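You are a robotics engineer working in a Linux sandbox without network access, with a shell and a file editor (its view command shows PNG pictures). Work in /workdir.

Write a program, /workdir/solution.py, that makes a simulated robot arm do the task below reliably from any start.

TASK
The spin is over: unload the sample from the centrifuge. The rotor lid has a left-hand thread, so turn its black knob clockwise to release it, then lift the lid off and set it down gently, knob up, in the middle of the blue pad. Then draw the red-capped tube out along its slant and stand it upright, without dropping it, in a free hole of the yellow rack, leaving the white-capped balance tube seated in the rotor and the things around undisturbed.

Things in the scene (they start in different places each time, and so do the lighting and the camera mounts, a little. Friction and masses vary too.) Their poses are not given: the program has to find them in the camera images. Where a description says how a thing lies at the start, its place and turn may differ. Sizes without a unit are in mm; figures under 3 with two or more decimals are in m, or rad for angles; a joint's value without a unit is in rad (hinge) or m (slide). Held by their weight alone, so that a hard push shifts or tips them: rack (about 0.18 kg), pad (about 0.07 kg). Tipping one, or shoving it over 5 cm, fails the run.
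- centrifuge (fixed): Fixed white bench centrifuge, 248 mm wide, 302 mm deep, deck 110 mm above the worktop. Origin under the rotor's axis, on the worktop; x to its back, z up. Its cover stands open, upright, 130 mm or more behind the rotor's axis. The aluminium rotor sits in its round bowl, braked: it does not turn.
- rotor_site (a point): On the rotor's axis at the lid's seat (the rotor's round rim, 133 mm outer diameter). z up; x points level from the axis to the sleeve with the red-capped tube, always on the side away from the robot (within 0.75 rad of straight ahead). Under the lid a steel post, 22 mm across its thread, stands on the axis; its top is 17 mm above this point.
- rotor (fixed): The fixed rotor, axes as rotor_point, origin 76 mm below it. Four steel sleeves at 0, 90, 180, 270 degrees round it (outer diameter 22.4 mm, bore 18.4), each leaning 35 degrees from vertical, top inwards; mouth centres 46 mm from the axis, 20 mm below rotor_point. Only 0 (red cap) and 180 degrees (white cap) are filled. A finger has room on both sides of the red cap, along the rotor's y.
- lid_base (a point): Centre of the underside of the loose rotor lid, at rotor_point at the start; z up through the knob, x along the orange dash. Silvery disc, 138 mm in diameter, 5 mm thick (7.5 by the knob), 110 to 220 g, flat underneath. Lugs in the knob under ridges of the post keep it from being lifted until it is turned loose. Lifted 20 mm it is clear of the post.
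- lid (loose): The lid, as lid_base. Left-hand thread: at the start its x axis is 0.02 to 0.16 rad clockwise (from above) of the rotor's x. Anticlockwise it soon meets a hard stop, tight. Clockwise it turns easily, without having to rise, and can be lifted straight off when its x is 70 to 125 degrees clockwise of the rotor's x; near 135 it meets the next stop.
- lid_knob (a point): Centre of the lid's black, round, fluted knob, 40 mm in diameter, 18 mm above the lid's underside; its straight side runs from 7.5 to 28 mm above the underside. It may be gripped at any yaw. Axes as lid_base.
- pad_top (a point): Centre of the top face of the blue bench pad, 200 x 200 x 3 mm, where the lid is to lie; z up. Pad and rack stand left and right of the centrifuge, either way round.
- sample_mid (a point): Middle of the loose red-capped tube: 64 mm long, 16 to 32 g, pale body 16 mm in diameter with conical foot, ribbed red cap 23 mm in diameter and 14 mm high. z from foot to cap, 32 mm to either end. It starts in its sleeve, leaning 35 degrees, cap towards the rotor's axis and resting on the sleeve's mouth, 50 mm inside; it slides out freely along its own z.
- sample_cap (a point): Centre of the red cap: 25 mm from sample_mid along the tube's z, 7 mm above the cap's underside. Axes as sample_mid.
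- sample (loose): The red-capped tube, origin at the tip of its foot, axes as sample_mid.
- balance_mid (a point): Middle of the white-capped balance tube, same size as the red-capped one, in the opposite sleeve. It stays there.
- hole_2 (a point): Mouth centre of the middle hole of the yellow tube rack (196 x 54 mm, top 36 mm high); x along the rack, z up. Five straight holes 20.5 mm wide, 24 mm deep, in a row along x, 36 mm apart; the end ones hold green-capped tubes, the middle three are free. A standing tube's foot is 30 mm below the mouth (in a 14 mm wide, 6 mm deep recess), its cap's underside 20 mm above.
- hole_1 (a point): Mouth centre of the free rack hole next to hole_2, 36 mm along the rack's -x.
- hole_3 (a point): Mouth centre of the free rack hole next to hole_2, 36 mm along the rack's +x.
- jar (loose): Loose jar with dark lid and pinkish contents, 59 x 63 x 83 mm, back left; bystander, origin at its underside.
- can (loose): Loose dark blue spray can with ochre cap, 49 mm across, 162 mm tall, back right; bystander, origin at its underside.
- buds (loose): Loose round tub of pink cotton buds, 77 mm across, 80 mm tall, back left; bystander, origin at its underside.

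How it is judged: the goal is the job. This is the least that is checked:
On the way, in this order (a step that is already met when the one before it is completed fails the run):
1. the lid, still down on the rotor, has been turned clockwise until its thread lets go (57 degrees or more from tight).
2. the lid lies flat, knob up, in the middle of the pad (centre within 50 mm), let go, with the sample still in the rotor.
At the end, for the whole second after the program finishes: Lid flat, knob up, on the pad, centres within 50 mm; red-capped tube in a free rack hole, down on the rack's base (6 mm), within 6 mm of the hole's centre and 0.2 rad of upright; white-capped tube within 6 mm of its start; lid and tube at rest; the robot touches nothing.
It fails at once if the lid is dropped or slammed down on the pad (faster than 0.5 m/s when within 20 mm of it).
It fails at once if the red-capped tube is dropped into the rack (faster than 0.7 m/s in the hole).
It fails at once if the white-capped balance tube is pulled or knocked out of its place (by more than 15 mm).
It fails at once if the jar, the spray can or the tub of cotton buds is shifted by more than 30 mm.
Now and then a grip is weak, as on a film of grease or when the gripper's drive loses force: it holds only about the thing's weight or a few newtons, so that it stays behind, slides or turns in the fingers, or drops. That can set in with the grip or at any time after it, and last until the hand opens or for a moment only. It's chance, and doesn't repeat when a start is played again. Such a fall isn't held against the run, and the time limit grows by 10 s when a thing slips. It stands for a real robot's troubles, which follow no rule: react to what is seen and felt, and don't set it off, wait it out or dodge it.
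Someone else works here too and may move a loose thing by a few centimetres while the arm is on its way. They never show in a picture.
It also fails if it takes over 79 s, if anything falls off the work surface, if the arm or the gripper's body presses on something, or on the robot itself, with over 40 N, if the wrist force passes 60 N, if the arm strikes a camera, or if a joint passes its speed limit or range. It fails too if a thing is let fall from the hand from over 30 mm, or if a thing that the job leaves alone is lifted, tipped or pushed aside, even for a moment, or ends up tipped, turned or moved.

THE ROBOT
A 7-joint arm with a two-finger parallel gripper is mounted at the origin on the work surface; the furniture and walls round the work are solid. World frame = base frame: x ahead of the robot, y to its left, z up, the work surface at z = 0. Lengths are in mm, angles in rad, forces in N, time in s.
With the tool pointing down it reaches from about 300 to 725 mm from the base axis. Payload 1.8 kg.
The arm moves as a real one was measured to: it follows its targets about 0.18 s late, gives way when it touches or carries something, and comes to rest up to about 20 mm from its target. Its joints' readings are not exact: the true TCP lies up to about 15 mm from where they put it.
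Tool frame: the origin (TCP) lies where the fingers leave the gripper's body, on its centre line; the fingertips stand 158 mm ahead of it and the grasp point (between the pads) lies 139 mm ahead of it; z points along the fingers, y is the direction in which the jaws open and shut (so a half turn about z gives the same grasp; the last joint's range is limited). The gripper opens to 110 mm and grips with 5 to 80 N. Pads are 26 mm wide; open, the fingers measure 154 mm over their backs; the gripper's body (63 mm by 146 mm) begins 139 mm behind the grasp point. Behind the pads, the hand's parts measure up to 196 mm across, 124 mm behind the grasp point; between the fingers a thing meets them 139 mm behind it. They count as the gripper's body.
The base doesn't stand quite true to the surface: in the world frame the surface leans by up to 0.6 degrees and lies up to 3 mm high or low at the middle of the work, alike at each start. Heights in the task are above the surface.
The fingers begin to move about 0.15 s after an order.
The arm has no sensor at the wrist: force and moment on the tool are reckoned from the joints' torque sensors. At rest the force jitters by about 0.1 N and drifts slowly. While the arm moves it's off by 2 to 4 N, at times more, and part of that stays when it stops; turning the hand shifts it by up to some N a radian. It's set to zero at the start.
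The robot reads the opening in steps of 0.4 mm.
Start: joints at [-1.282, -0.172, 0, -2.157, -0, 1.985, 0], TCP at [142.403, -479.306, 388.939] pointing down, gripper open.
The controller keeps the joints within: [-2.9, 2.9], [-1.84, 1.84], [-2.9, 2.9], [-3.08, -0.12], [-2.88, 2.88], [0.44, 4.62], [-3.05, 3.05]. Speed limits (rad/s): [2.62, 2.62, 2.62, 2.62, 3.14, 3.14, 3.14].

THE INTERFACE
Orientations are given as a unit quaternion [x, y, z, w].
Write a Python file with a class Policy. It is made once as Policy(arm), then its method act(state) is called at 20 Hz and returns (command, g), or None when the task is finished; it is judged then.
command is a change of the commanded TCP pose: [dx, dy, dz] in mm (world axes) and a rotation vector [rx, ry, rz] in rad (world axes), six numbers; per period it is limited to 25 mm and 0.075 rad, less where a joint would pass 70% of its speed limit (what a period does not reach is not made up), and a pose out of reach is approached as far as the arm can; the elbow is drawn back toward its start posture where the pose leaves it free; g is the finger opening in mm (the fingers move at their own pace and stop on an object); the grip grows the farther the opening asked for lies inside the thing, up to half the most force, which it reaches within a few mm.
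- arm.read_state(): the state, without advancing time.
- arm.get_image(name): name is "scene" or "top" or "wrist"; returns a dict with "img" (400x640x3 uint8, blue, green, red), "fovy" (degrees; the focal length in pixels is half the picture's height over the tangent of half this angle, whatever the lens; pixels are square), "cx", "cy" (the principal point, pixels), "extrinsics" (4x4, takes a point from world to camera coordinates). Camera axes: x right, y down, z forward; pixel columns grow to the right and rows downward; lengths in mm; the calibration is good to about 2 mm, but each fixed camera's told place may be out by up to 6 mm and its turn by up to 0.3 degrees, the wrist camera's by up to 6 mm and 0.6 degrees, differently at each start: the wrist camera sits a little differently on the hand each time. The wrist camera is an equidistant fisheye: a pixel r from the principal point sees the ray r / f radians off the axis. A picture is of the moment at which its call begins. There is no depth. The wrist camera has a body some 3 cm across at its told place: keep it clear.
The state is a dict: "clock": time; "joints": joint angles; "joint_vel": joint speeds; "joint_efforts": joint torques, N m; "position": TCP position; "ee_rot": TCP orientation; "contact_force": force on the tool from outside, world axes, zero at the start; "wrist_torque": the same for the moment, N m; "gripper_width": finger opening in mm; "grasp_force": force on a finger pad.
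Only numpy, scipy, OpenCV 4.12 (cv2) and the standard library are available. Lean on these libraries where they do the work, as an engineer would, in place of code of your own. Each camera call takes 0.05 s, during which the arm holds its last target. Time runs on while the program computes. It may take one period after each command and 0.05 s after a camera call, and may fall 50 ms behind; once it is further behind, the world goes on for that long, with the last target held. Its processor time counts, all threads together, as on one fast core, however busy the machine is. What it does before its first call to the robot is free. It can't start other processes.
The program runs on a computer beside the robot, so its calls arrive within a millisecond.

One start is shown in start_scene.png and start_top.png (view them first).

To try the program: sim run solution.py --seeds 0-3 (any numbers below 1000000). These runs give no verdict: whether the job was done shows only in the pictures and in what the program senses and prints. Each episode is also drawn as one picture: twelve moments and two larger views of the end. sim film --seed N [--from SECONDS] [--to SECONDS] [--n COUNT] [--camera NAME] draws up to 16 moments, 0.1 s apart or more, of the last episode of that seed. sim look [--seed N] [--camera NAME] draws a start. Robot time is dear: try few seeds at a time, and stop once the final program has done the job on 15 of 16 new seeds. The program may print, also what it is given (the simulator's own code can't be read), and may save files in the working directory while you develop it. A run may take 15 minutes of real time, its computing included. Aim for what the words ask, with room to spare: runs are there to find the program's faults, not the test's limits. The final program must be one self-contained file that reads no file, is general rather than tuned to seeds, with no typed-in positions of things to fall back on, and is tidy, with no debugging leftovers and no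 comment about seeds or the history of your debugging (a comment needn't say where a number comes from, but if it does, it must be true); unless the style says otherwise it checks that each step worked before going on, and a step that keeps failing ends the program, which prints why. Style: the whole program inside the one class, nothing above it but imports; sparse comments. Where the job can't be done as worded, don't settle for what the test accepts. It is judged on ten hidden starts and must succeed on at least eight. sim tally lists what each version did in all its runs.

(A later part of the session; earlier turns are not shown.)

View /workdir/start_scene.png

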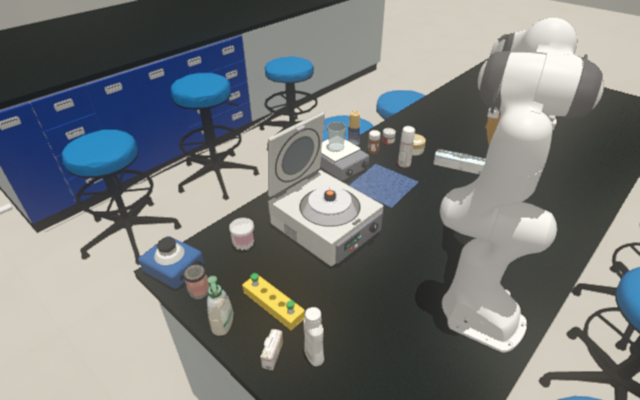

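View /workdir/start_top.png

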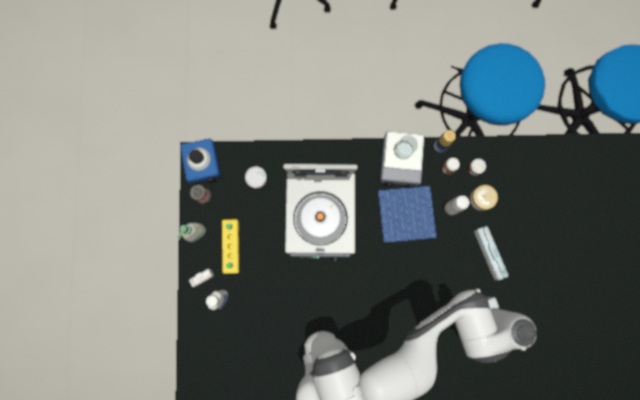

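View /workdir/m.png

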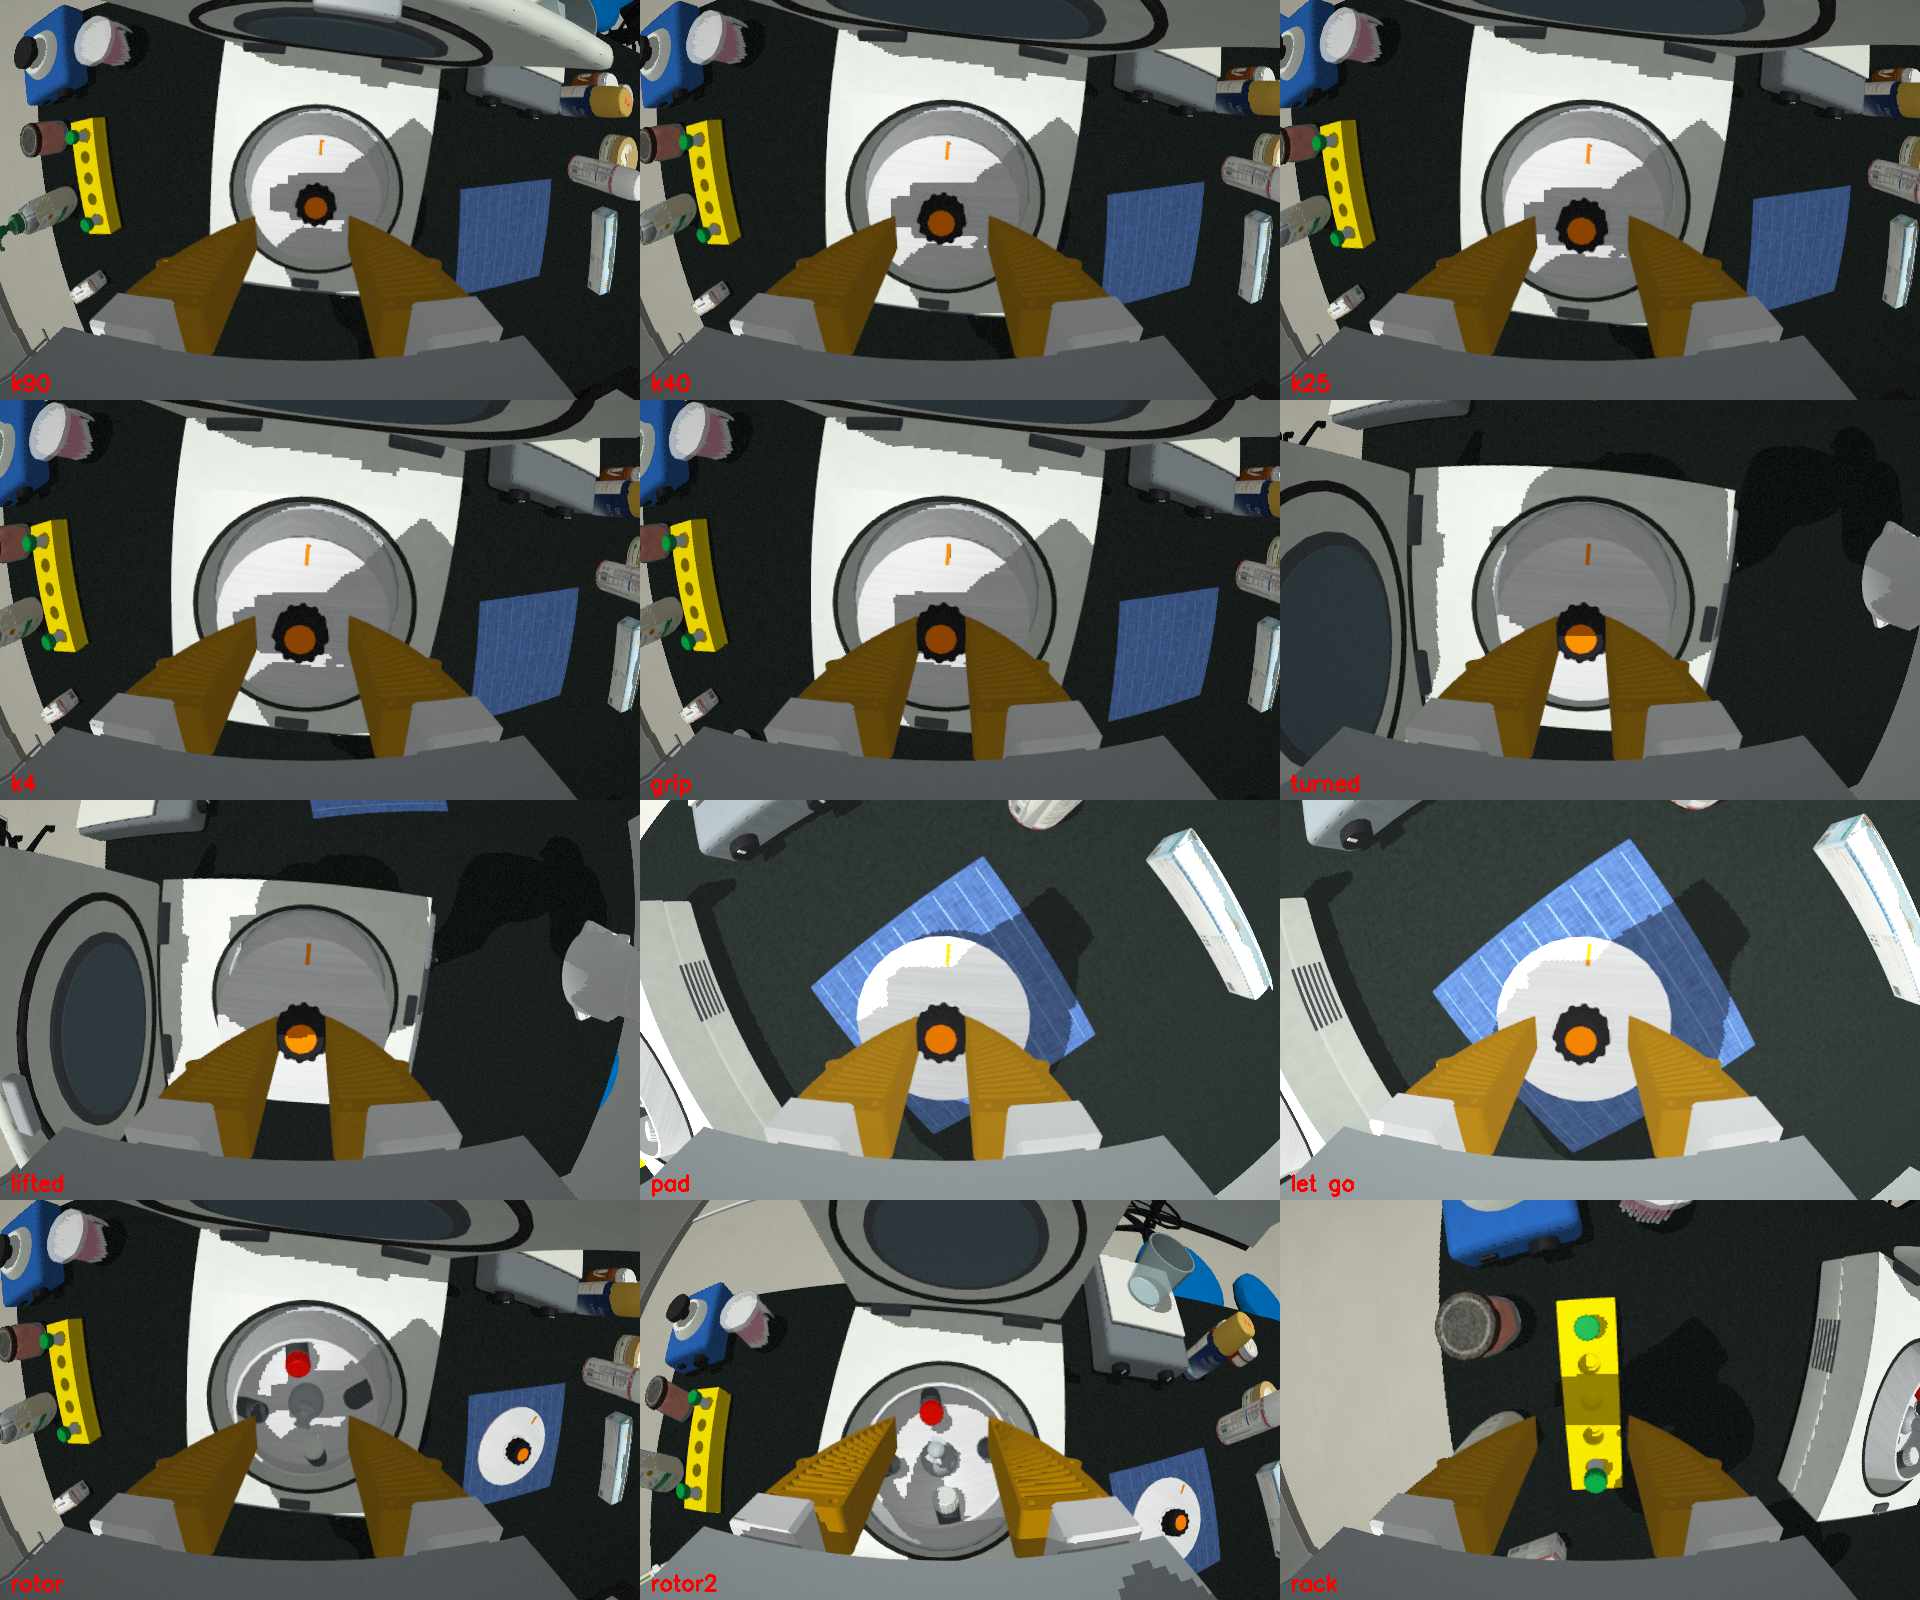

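```bash
cd /workdir; cat > v2.py <<'E'
import pickle,numpy as np,cv2
from scipy.spatial.transform import Rotation as Ro
np.set_printoptions(precision=4,suppress=True,linewidth=200)
log,pics=pickle.load(open('d/p1.pkl','rb'))
P={p['tag']:p for p in pics}
z=lambda t,c,y,x,h,w:cv2.resize(P[t][c]['img'][y:y+h,x:x+w],(800,800),interpolation=cv2.INTER_CUBIC)
cv2.imwrite('m.png',np.vstack([np.hstack([z('rotor','wrist',110,215,180,180),z('rotor2','wrist',165,210,180,180)]),np.hstack([z('pad','scene',150,275,100,100),z('rack','wrist',90,200,220,220)])]))
DH=[(0,333,0),(0,0,-1),(0,316,1),(82.5,0,1),(-82.5,384,-1),(0,0,1),(88,0,1)]
def fk(q):
    R=np.eye(3);p=np.zeros(3);A=[];O=[]
    for (a,d,al),t in zip(DH,q):
        p=p+R[:,0]*a;R=R@Ro.from_euler('XZ',[al*np.pi/2,t]).as_matrix();p=p+R[:,2]*d;A.append(R[:,2]);O.append(p)
    return np.array(A),np.array(O),R
E=[]
for i,l in enumerate(log):
    A,O,R=fk(l['joints'])
    if i%150==0: print(l['joints'],R.T@(l['position']-O[-1]),(Ro.from_matrix(R).inv()*Ro.from_quat(l['ee_rot'])).as_rotvec())
    J=np.vstack([np.cross(A,(l['position']+l['cp'])/2-O).T,A.T])
    e=np.r_[l['cp']+[-.22,.71,4.85]-l['position'],(Ro.from_quat(l['cr'])*Ro.from_quat(l['ee_rot']).inv()).as_rotvec()]
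    E.append(np.linalg.pinv(J)@e)
E=np.array(E);V=np.array([l['joint_vel'] for l in log]);t=np.array([l['clock'] for l in log]);Q=np.array([l['joints'] for l in log])
im=np.full((1400,1900,3),255,np.uint8)
for j in range(7):
    m=(abs(V[:,j])>.008)&(abs(V).max(1)<.3);X=np.c_[V[m,j],np.sign(V[m,j]),np.ones(m.sum())];c=np.linalg.lstsq(X,E[m,j],rcond=None)[0];print(j,c,np.std(X@c-E[m,j]))
    y0=100+200*j
    for y in (0,50,-50):cv2.line(im,(0,y0+y),(1900,y0+y),(200,200,200))
    for d,col in ((E[:,j]*5000,(0,0,255)),(V[:,j]*5000*.18,(255,0,0))):
        cv2.polylines(im,[np.c_[t*34,y0-np.clip(d,-95,95)].astype(np.int32)],0,col)
cv2.imwrite('w.png',im)
E
python3 v2.py
```

View /workdir/m.png

View /workdir/w.png

View /workdir/pics/film_3_0.png

```text
[-1.282  -0.1616  0.     -2.1563  0.      1.9855  0.    ] [  0.   -0.  190.5] [ 0. -0.  0.]
[-0.0832 -0.0635  0.084  -2.1737  0.0056  2.1063  0.0023] [ -0.   -0.  190.5] [0. 0. 0.]
[-0.0158 -0.0401  0.0201 -2.2371  0.0003  2.1983  0.0023] [  0.   -0.  190.5] [ 0.  0. -0.]
[-0.089  -0.1677 -0.1478 -2.2131 -0.0418  2.0617  1.007 ] [ -0.   -0.  190.5] [ 0. -0.  0.]
[-0.6285  0.2203 -0.0404 -2.2938  0.023   2.4983 -0.1865] [  0.   -0.  190.5] [0. 0. 0.]
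[-0.0713 -0.3406  0.0802 -2.7312  0.0108  2.8982 -0.0013] [  0.   -0.  190.5] [0. 0. 0.]
[ 0.5251  0.3994  0.1325 -1.7334 -0.0611  2.1388  0.6828] [ -0.   -0.  190.5] [ 0. -0.  0.]
[ 0.6191  0.4124  0.0261 -1.7098 -0.0122  2.12    0.6491] [ -0.   -0.  190.5] [ 0. -0.  0.]
0 [ 0.1457 -0.0032 -0.0027] 0.009220147213283613
1 [ 0.156   0.0216 -0.0203] 0.012987478949814536
2 [ 0.1589 -0.0039  0.006 ] 0.011072544072058968
3 [ 0.1891  0.022  -0.0007] 0.01345265165998337
4 [0.1788 0.013  0.0023] 0.005406061235043869
5 [ 0.2038  0.0224 -0.0197] 0.014533023753690397
6 [ 0.2089  0.0222 -0.001 ] 0.014623009976035644
```

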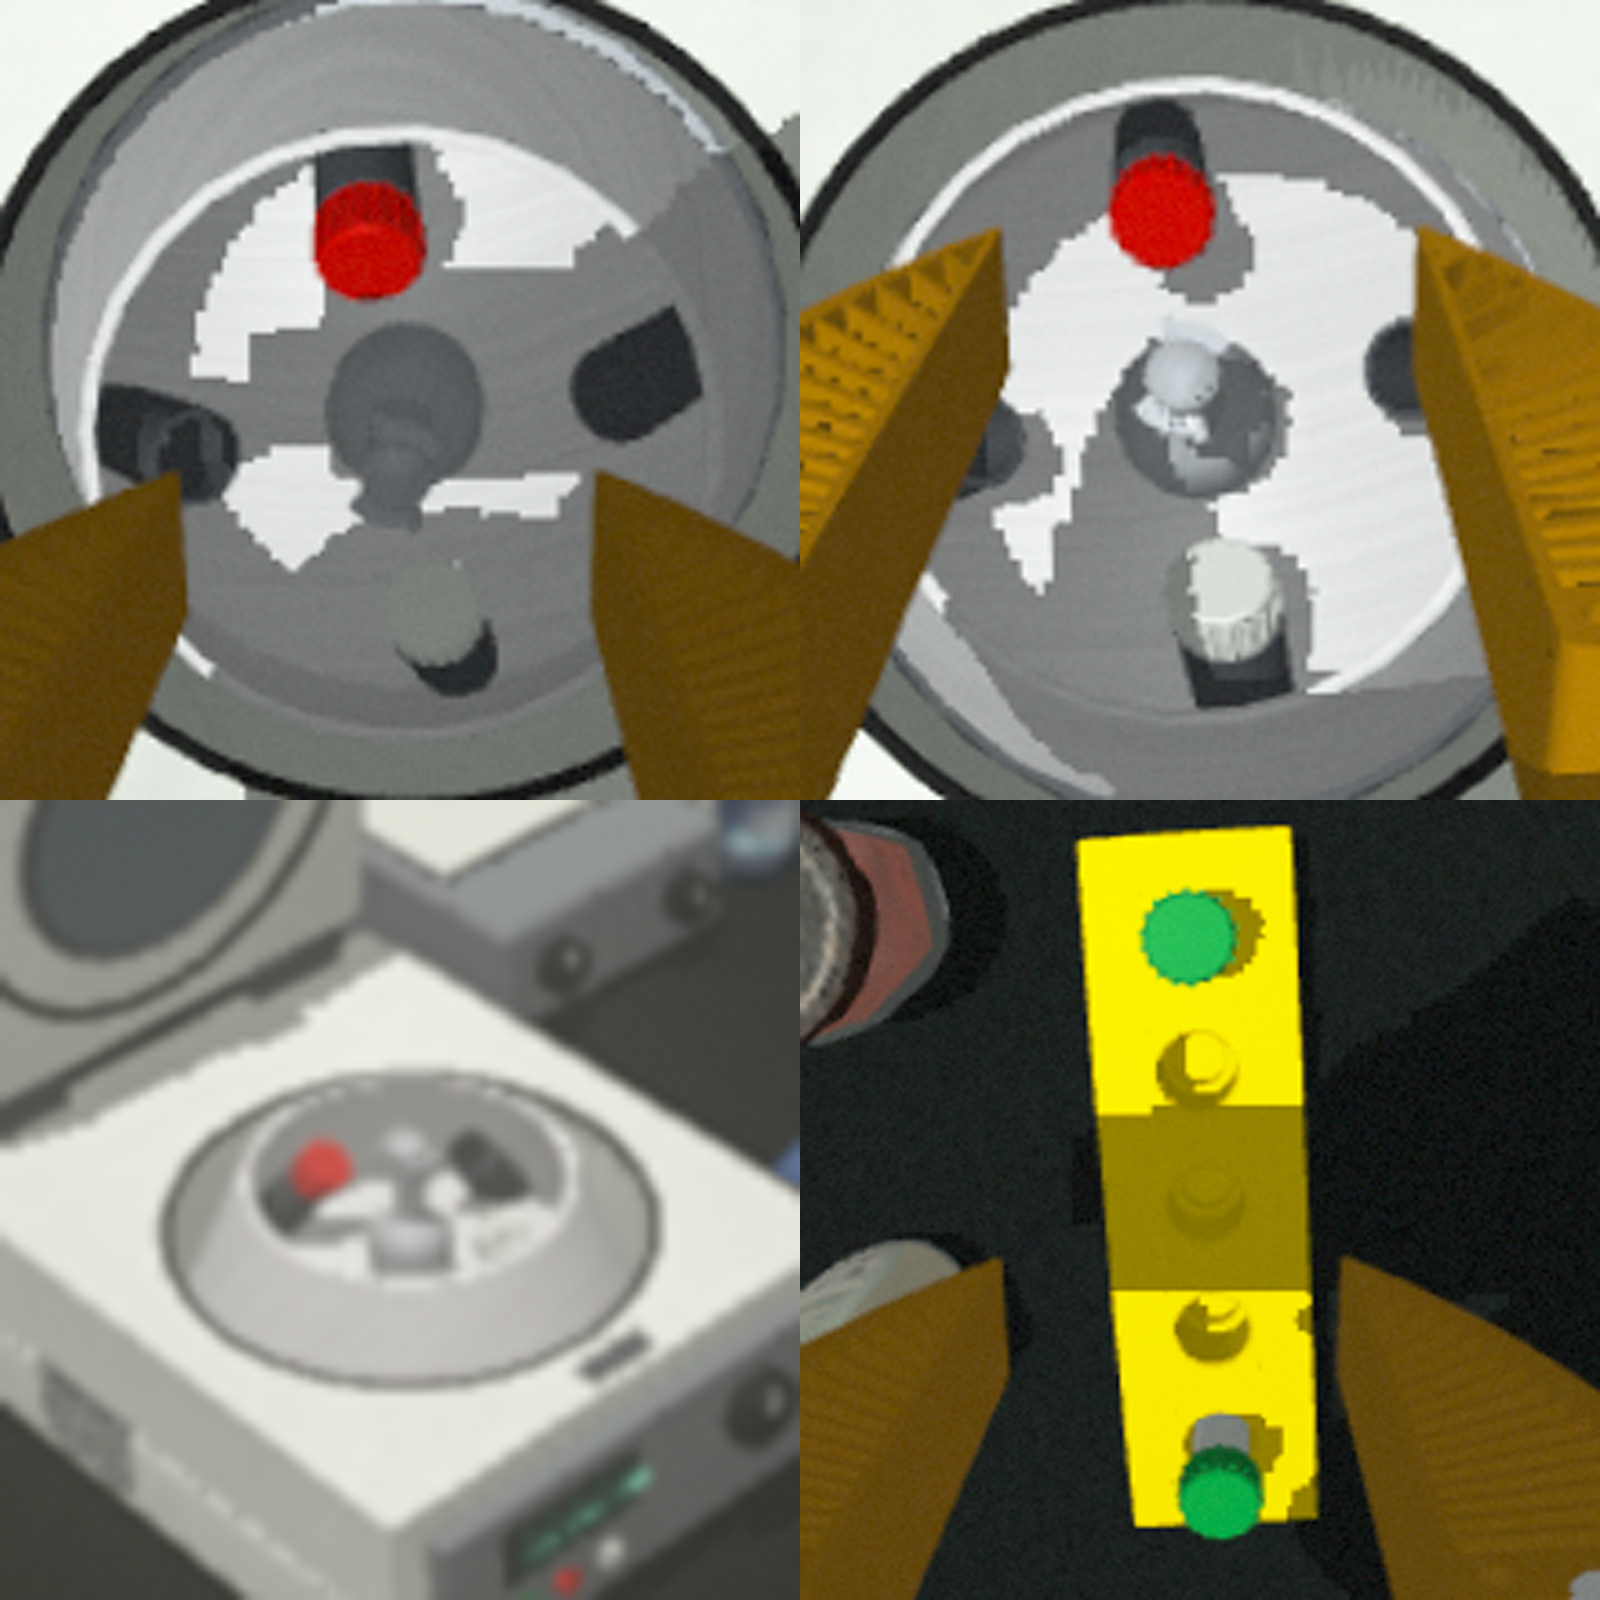

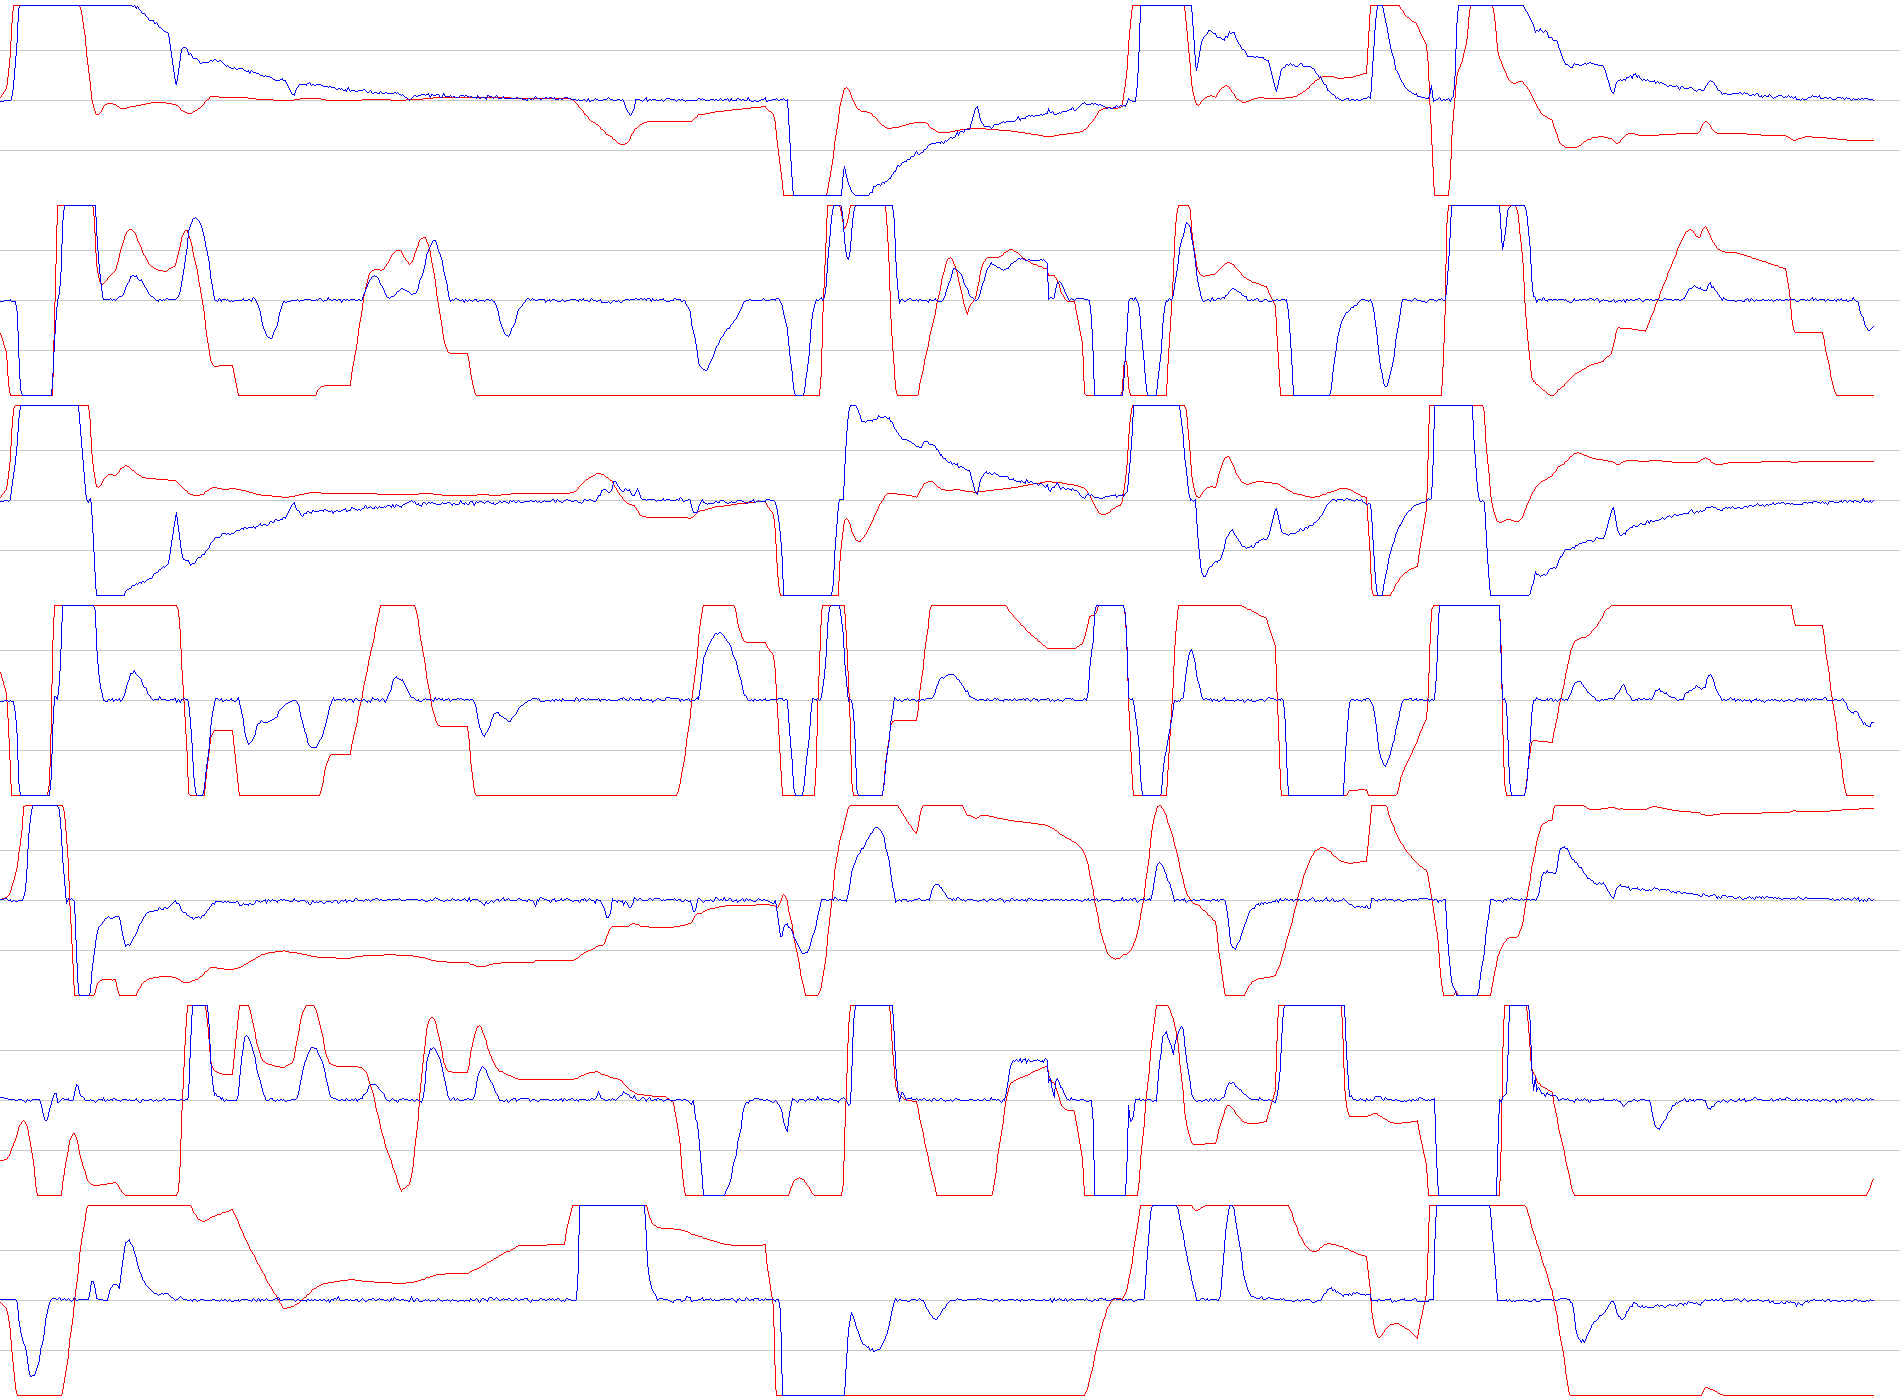

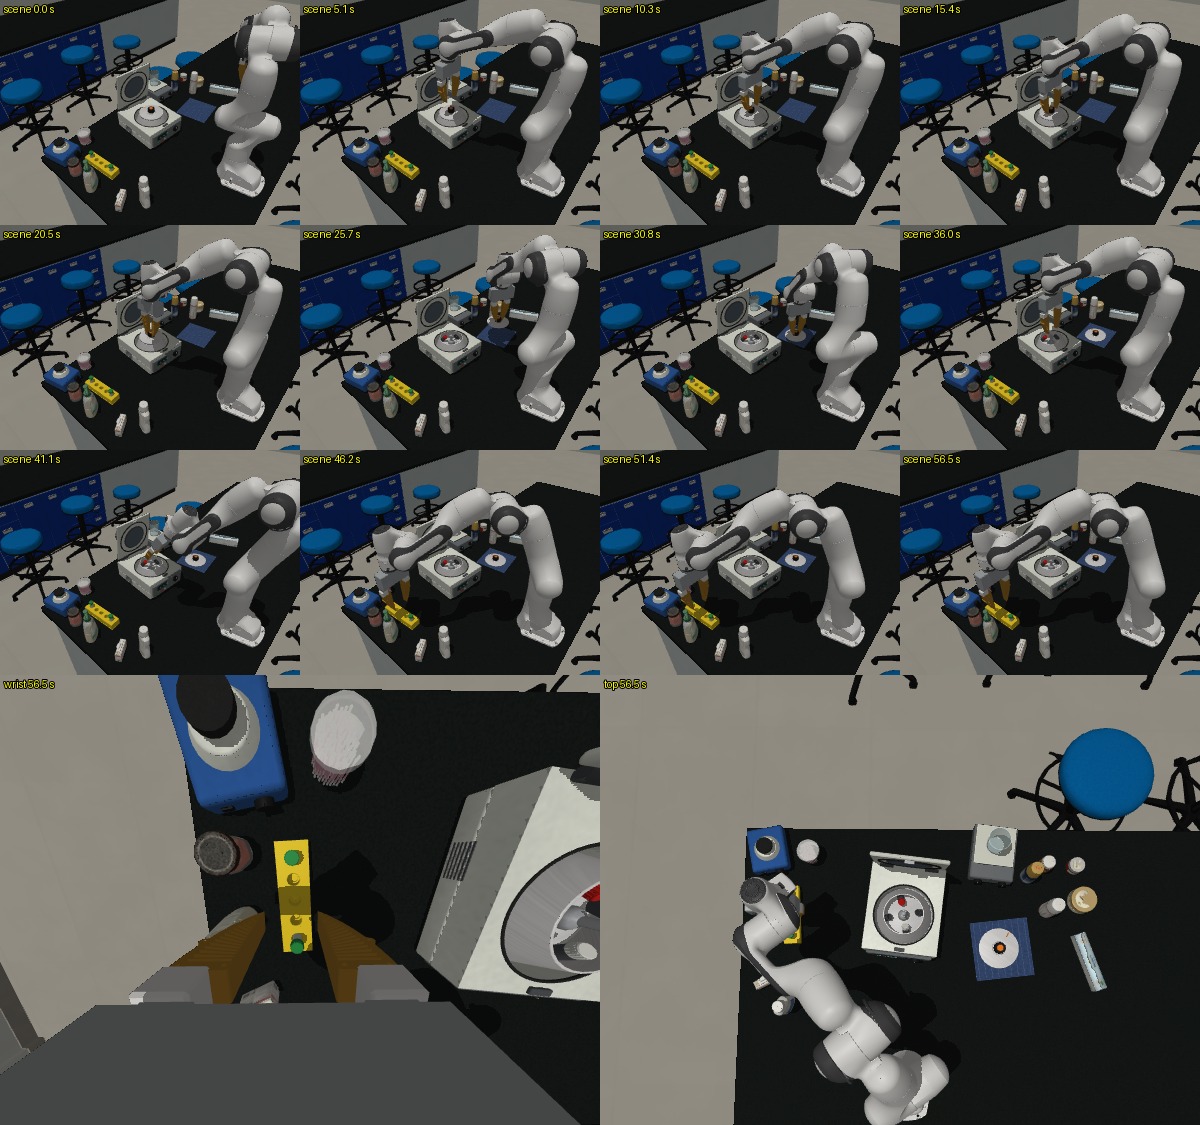

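```bash
cd /workdir; cat > v3.py <<'E'
exec(open('v2.py').read().split('E=[]')[0])
from scipy.optimize import least_squares
t=np.array([l['clock'] for l in log]);V=np.array([l['joint_vel'] for l in log])
def data(dl):
    Js=[];Es=[]
    for i,l in enumerate(log):
        c=log[max(0,np.searchsorted(t,t[i]-dl*.05+1e-3)-1)]
        A,O,R=fk(l['joints']);J=np.vstack([np.cross(A,l['position']-O).T/1000,A.T])
        Js.append(J);Es.append(np.r_[(c['cp']-l['position'])/1000,(Ro.from_quat(c['cr'])*Ro.from_quat(l['ee_rot']).inv()).as_rotvec()])
    return np.array(Js),np.array(Es)
Kq=np.array([40,30,50,25,35,25,10.])
for dl in (1,2,3,4):
    J,E=data(dl);Ji=np.linalg.pinv(J)
    def tau(x):
        e=E+x[2:8]/1000
        return Kq*np.einsum('nij,nj->ni',Ji,e)+np.einsum('nji,nj->ni',J,(e-x[22]*np.einsum('nij,nj->ni',J,V))*np.repeat(x[:2],3))-x[15:22]*V
    m=(abs(V)>.008)&(abs(V).max(1)<.25)[:,None]
    r=least_squares(lambda x:(tau(x)-x[8:15]*np.sign(V))[m],np.r_[750,15,np.zeros(6),np.ones(7),np.ones(7),0],loss='soft_l1',f_scale=.1)
    print(dl,r.cost,r.x[:2],r.x[2:8],r.x[8:15],r.x[15:])
    if dl==2:T=tau(r.x)
im=np.full((1400,1900,3),255,np.uint8)
for j in range(7):
    y0=100+200*j
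    for y in (0,50,-50):cv2.line(im,(0,y0+y),(1900,y0+y),(200,200,200))
    for d,col in ((T[:,j]*50,(0,0,255)),(V[:,j]*5000*.18,(255,0,0))):
        cv2.polylines(im,[np.c_[t*34,y0-np.clip(d,-95,95)].astype(np.int32)],0,col)
cv2.imwrite('w.png',im)
E
python3 v3.py
```

View /workdir/w.png

```text
1 27.114747396505365 [-15.1243  -2.8765] [  1.0396  -1.5481  -3.1349  -2.5332   4.7782 -12.9609] [-0.0648  0.6226 -0.1143  0.6444  0.5967  0.3524  0.1665] [ 1.2286  1.0291  0.0488  0.2731  4.5099  5.3835  2.4631 -0.2609]
2 23.26549611873737 [0.0004 0.0002] [  1.3573  -1.1516  -2.9789  -2.6996   3.3151 -10.5711] [-0.0985  0.6374 -0.0825  0.6144  0.6144  0.4227  0.1976] [   0.8879    0.8877    0.1485    0.7398    3.7742    3.6367    2.1199 6398.5231]
3 20.373220377628027 [36.2539 -0.9845] [ 1.3242 -0.8978 -3.1236 -2.1931  3.0525 -9.603 ] [-0.1162  0.629  -0.0579  0.6465  0.6028  0.4377  0.1937] [ 1.0795  0.7577 -0.3331  0.3217  3.1277  2.3054  1.4014  0.1456]
4 18.61294560241805 [41.1062 -1.3488] [ 1.2592 -0.7832 -3.1346 -2.0845  2.9612 -8.4505] [-0.1028  0.6082 -0.0569  0.6227  0.6111  0.437   0.198 ] [ 0.9211  0.4065 -0.4726  0.1597  1.6122  0.93    0.6803  0.0251]
```

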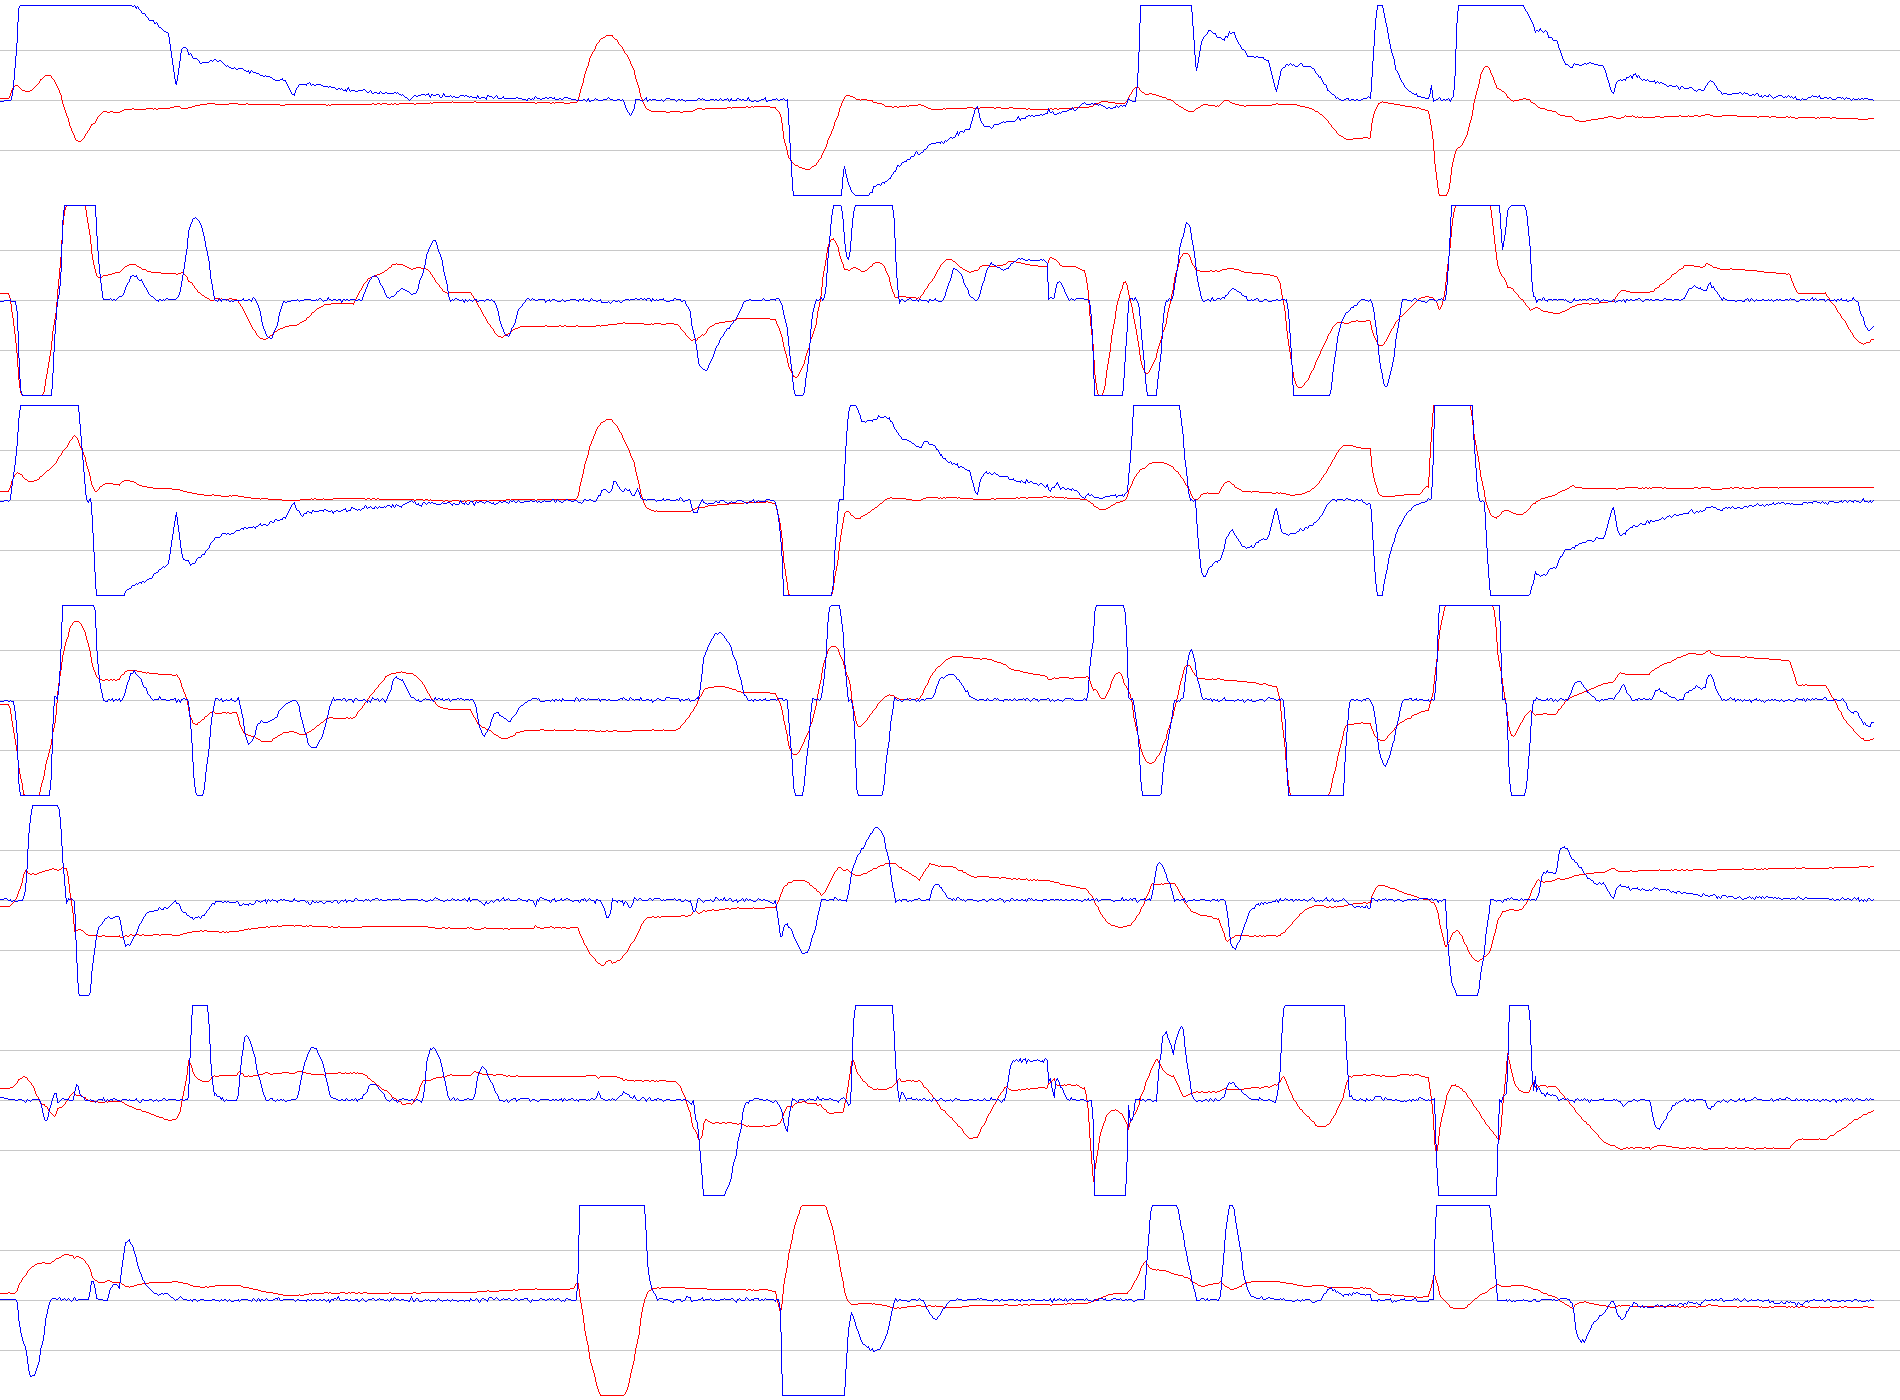

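```bash
cd /workdir; cat > v4.py <<'E'
exec(open('v3.py').read().split('for dl in')[0])
for dl in (1,2,3):
  for kx in (None,(750,15),(400,15)):
    J,E=data(dl);Ji=np.linalg.pinv(J)
    def tau(x):
        e=E+np.r_[x[2:8]]/1000
        return Kq*np.einsum('nij,nj->ni',Ji,e)+np.einsum('nji,nj->ni',J,(e-x[22]*np.einsum('nij,nj->ni',J,V))*np.repeat(kx or x[:2],3))-x[15:22]*V
    m=(abs(V)>.008)&((abs(V).max(1)<.15)&((t<15.5)|(t>32)))[:,None];m[:,[0,2]]=0
    r=least_squares(lambda x:(tau(x)/x[8:15]-np.sign(V))[m],np.r_[750,15,np.zeros(6),np.ones(7),np.ones(7),0],loss='soft_l1',f_scale=.1,x_scale='jac')
    print(dl,kx,r.cost,r.x[:2],r.x[2:8],r.x[8:15],r.x[15:])
    if dl==2 and kx is None:T=tau(r.x)
exec('im='+open('v3.py').read().split('im=')[1])
E
python3 v4.py
```

View /workdir/w.png

```text
1 None 11.756247023126894 [-12.8836   3.022 ] [  3.7659  -2.1136  -3.3884  -1.3368  -3.6528 -59.7141] [ 35.9938   0.8216  12.6635   0.7777   0.7054   0.8328 -14.6466] [  9.1808  -1.0629   6.5949  -1.96     0.9692   2.0766 307.3037   1.0718]
1 (750, 15) 18.128501523592973 [  750.     -4289.6167] [  3.4251   1.1142  -3.8181 -13.6905  -0.309  -80.4979] [-3483.6574     4.213    954.9711     2.7505     0.9322     1.4625   -17.1603] [ 33.2784 -63.7945 851.8354 -41.6307   1.1798  -6.2845 364.3382   0.2388]
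1 (400, 15) 15.435106366607146 [750.    123.334] [  2.6064   2.3195  -3.5892 -10.6926  -3.7751 -61.0436] [-38.1121   2.0762  -8.2749   1.6991   0.7917   1.114  -16.5534] [-40.9749 -23.4511  27.0093 -19.3039   1.8583   1.412  350.8775   0.2312]
2 None 7.9886408990158015 [77.9862  3.6942] [ 2.7408 -0.3131 -3.335   2.3551 -2.0986  0.5393] [141.6144   0.8614 108.4165   0.8802   0.6211   0.729    0.2844] [  94.0166   -0.9823 -170.1632   -3.3097    1.3383    2.817     1.252     0.0892]
2 (750, 15) 13.145152555508183 [750.      16.6487] [ 1.9834  3.1581 -3.234  -3.1745 -1.8772  5.06  ] [11.518   2.284   1.1719  2.2293  0.664   1.4531  0.4442] [  0.08   -22.9783   3.4057 -19.9427   0.1609  -9.0698   0.7534   0.1768]
2 (400, 15) 10.038377320972682 [750.      13.2202] [ 1.975   2.4381 -3.2272 -0.3297 -1.604   3.7701] [ 6.5935  1.4832 -1.1094  1.3946  0.6733  0.9119  0.4406] [ 0.7394 -9.2633  1.3884 -8.578   0.7294  1.6782  0.8977  0.1573]
3 None 9.065987274308618 [142.7648   1.4598] [  2.5344  -0.3027  -2.9312   0.1313  -2.9988 -51.2957] [153.8714   0.8008 379.1356   0.9227   0.6482   0.6888 -27.4154] [-99.1477   0.0256  35.6004  -2.0084   0.6804   1.614  567.1958   0.045 ]
3 (750, 15) 13.122591927871536 [750.       8.9002] [  1.8425   1.56    -3.0415 -11.4339  -3.5641 -57.9599] [  7.9074   1.7577  -0.4355   1.8878   0.8177   1.2731 -15.2414] [  3.4548 -12.3608   5.6627 -10.1229   0.2479  -6.3544 322.098    0.1167]
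3 (400, 15) 10.997917538207497 [750.      11.9971] [  1.8608   1.9975  -3.1903  -5.1168  -3.2887 -27.1162] [    -22.5507       1.2786       9.93         1.2696       0.7219       0.9788 -969659.1969] [       1.8535       -5.2416       -0.1276       -5.1676        0.3854       -0.21   19808958.8314        0.1003]
```

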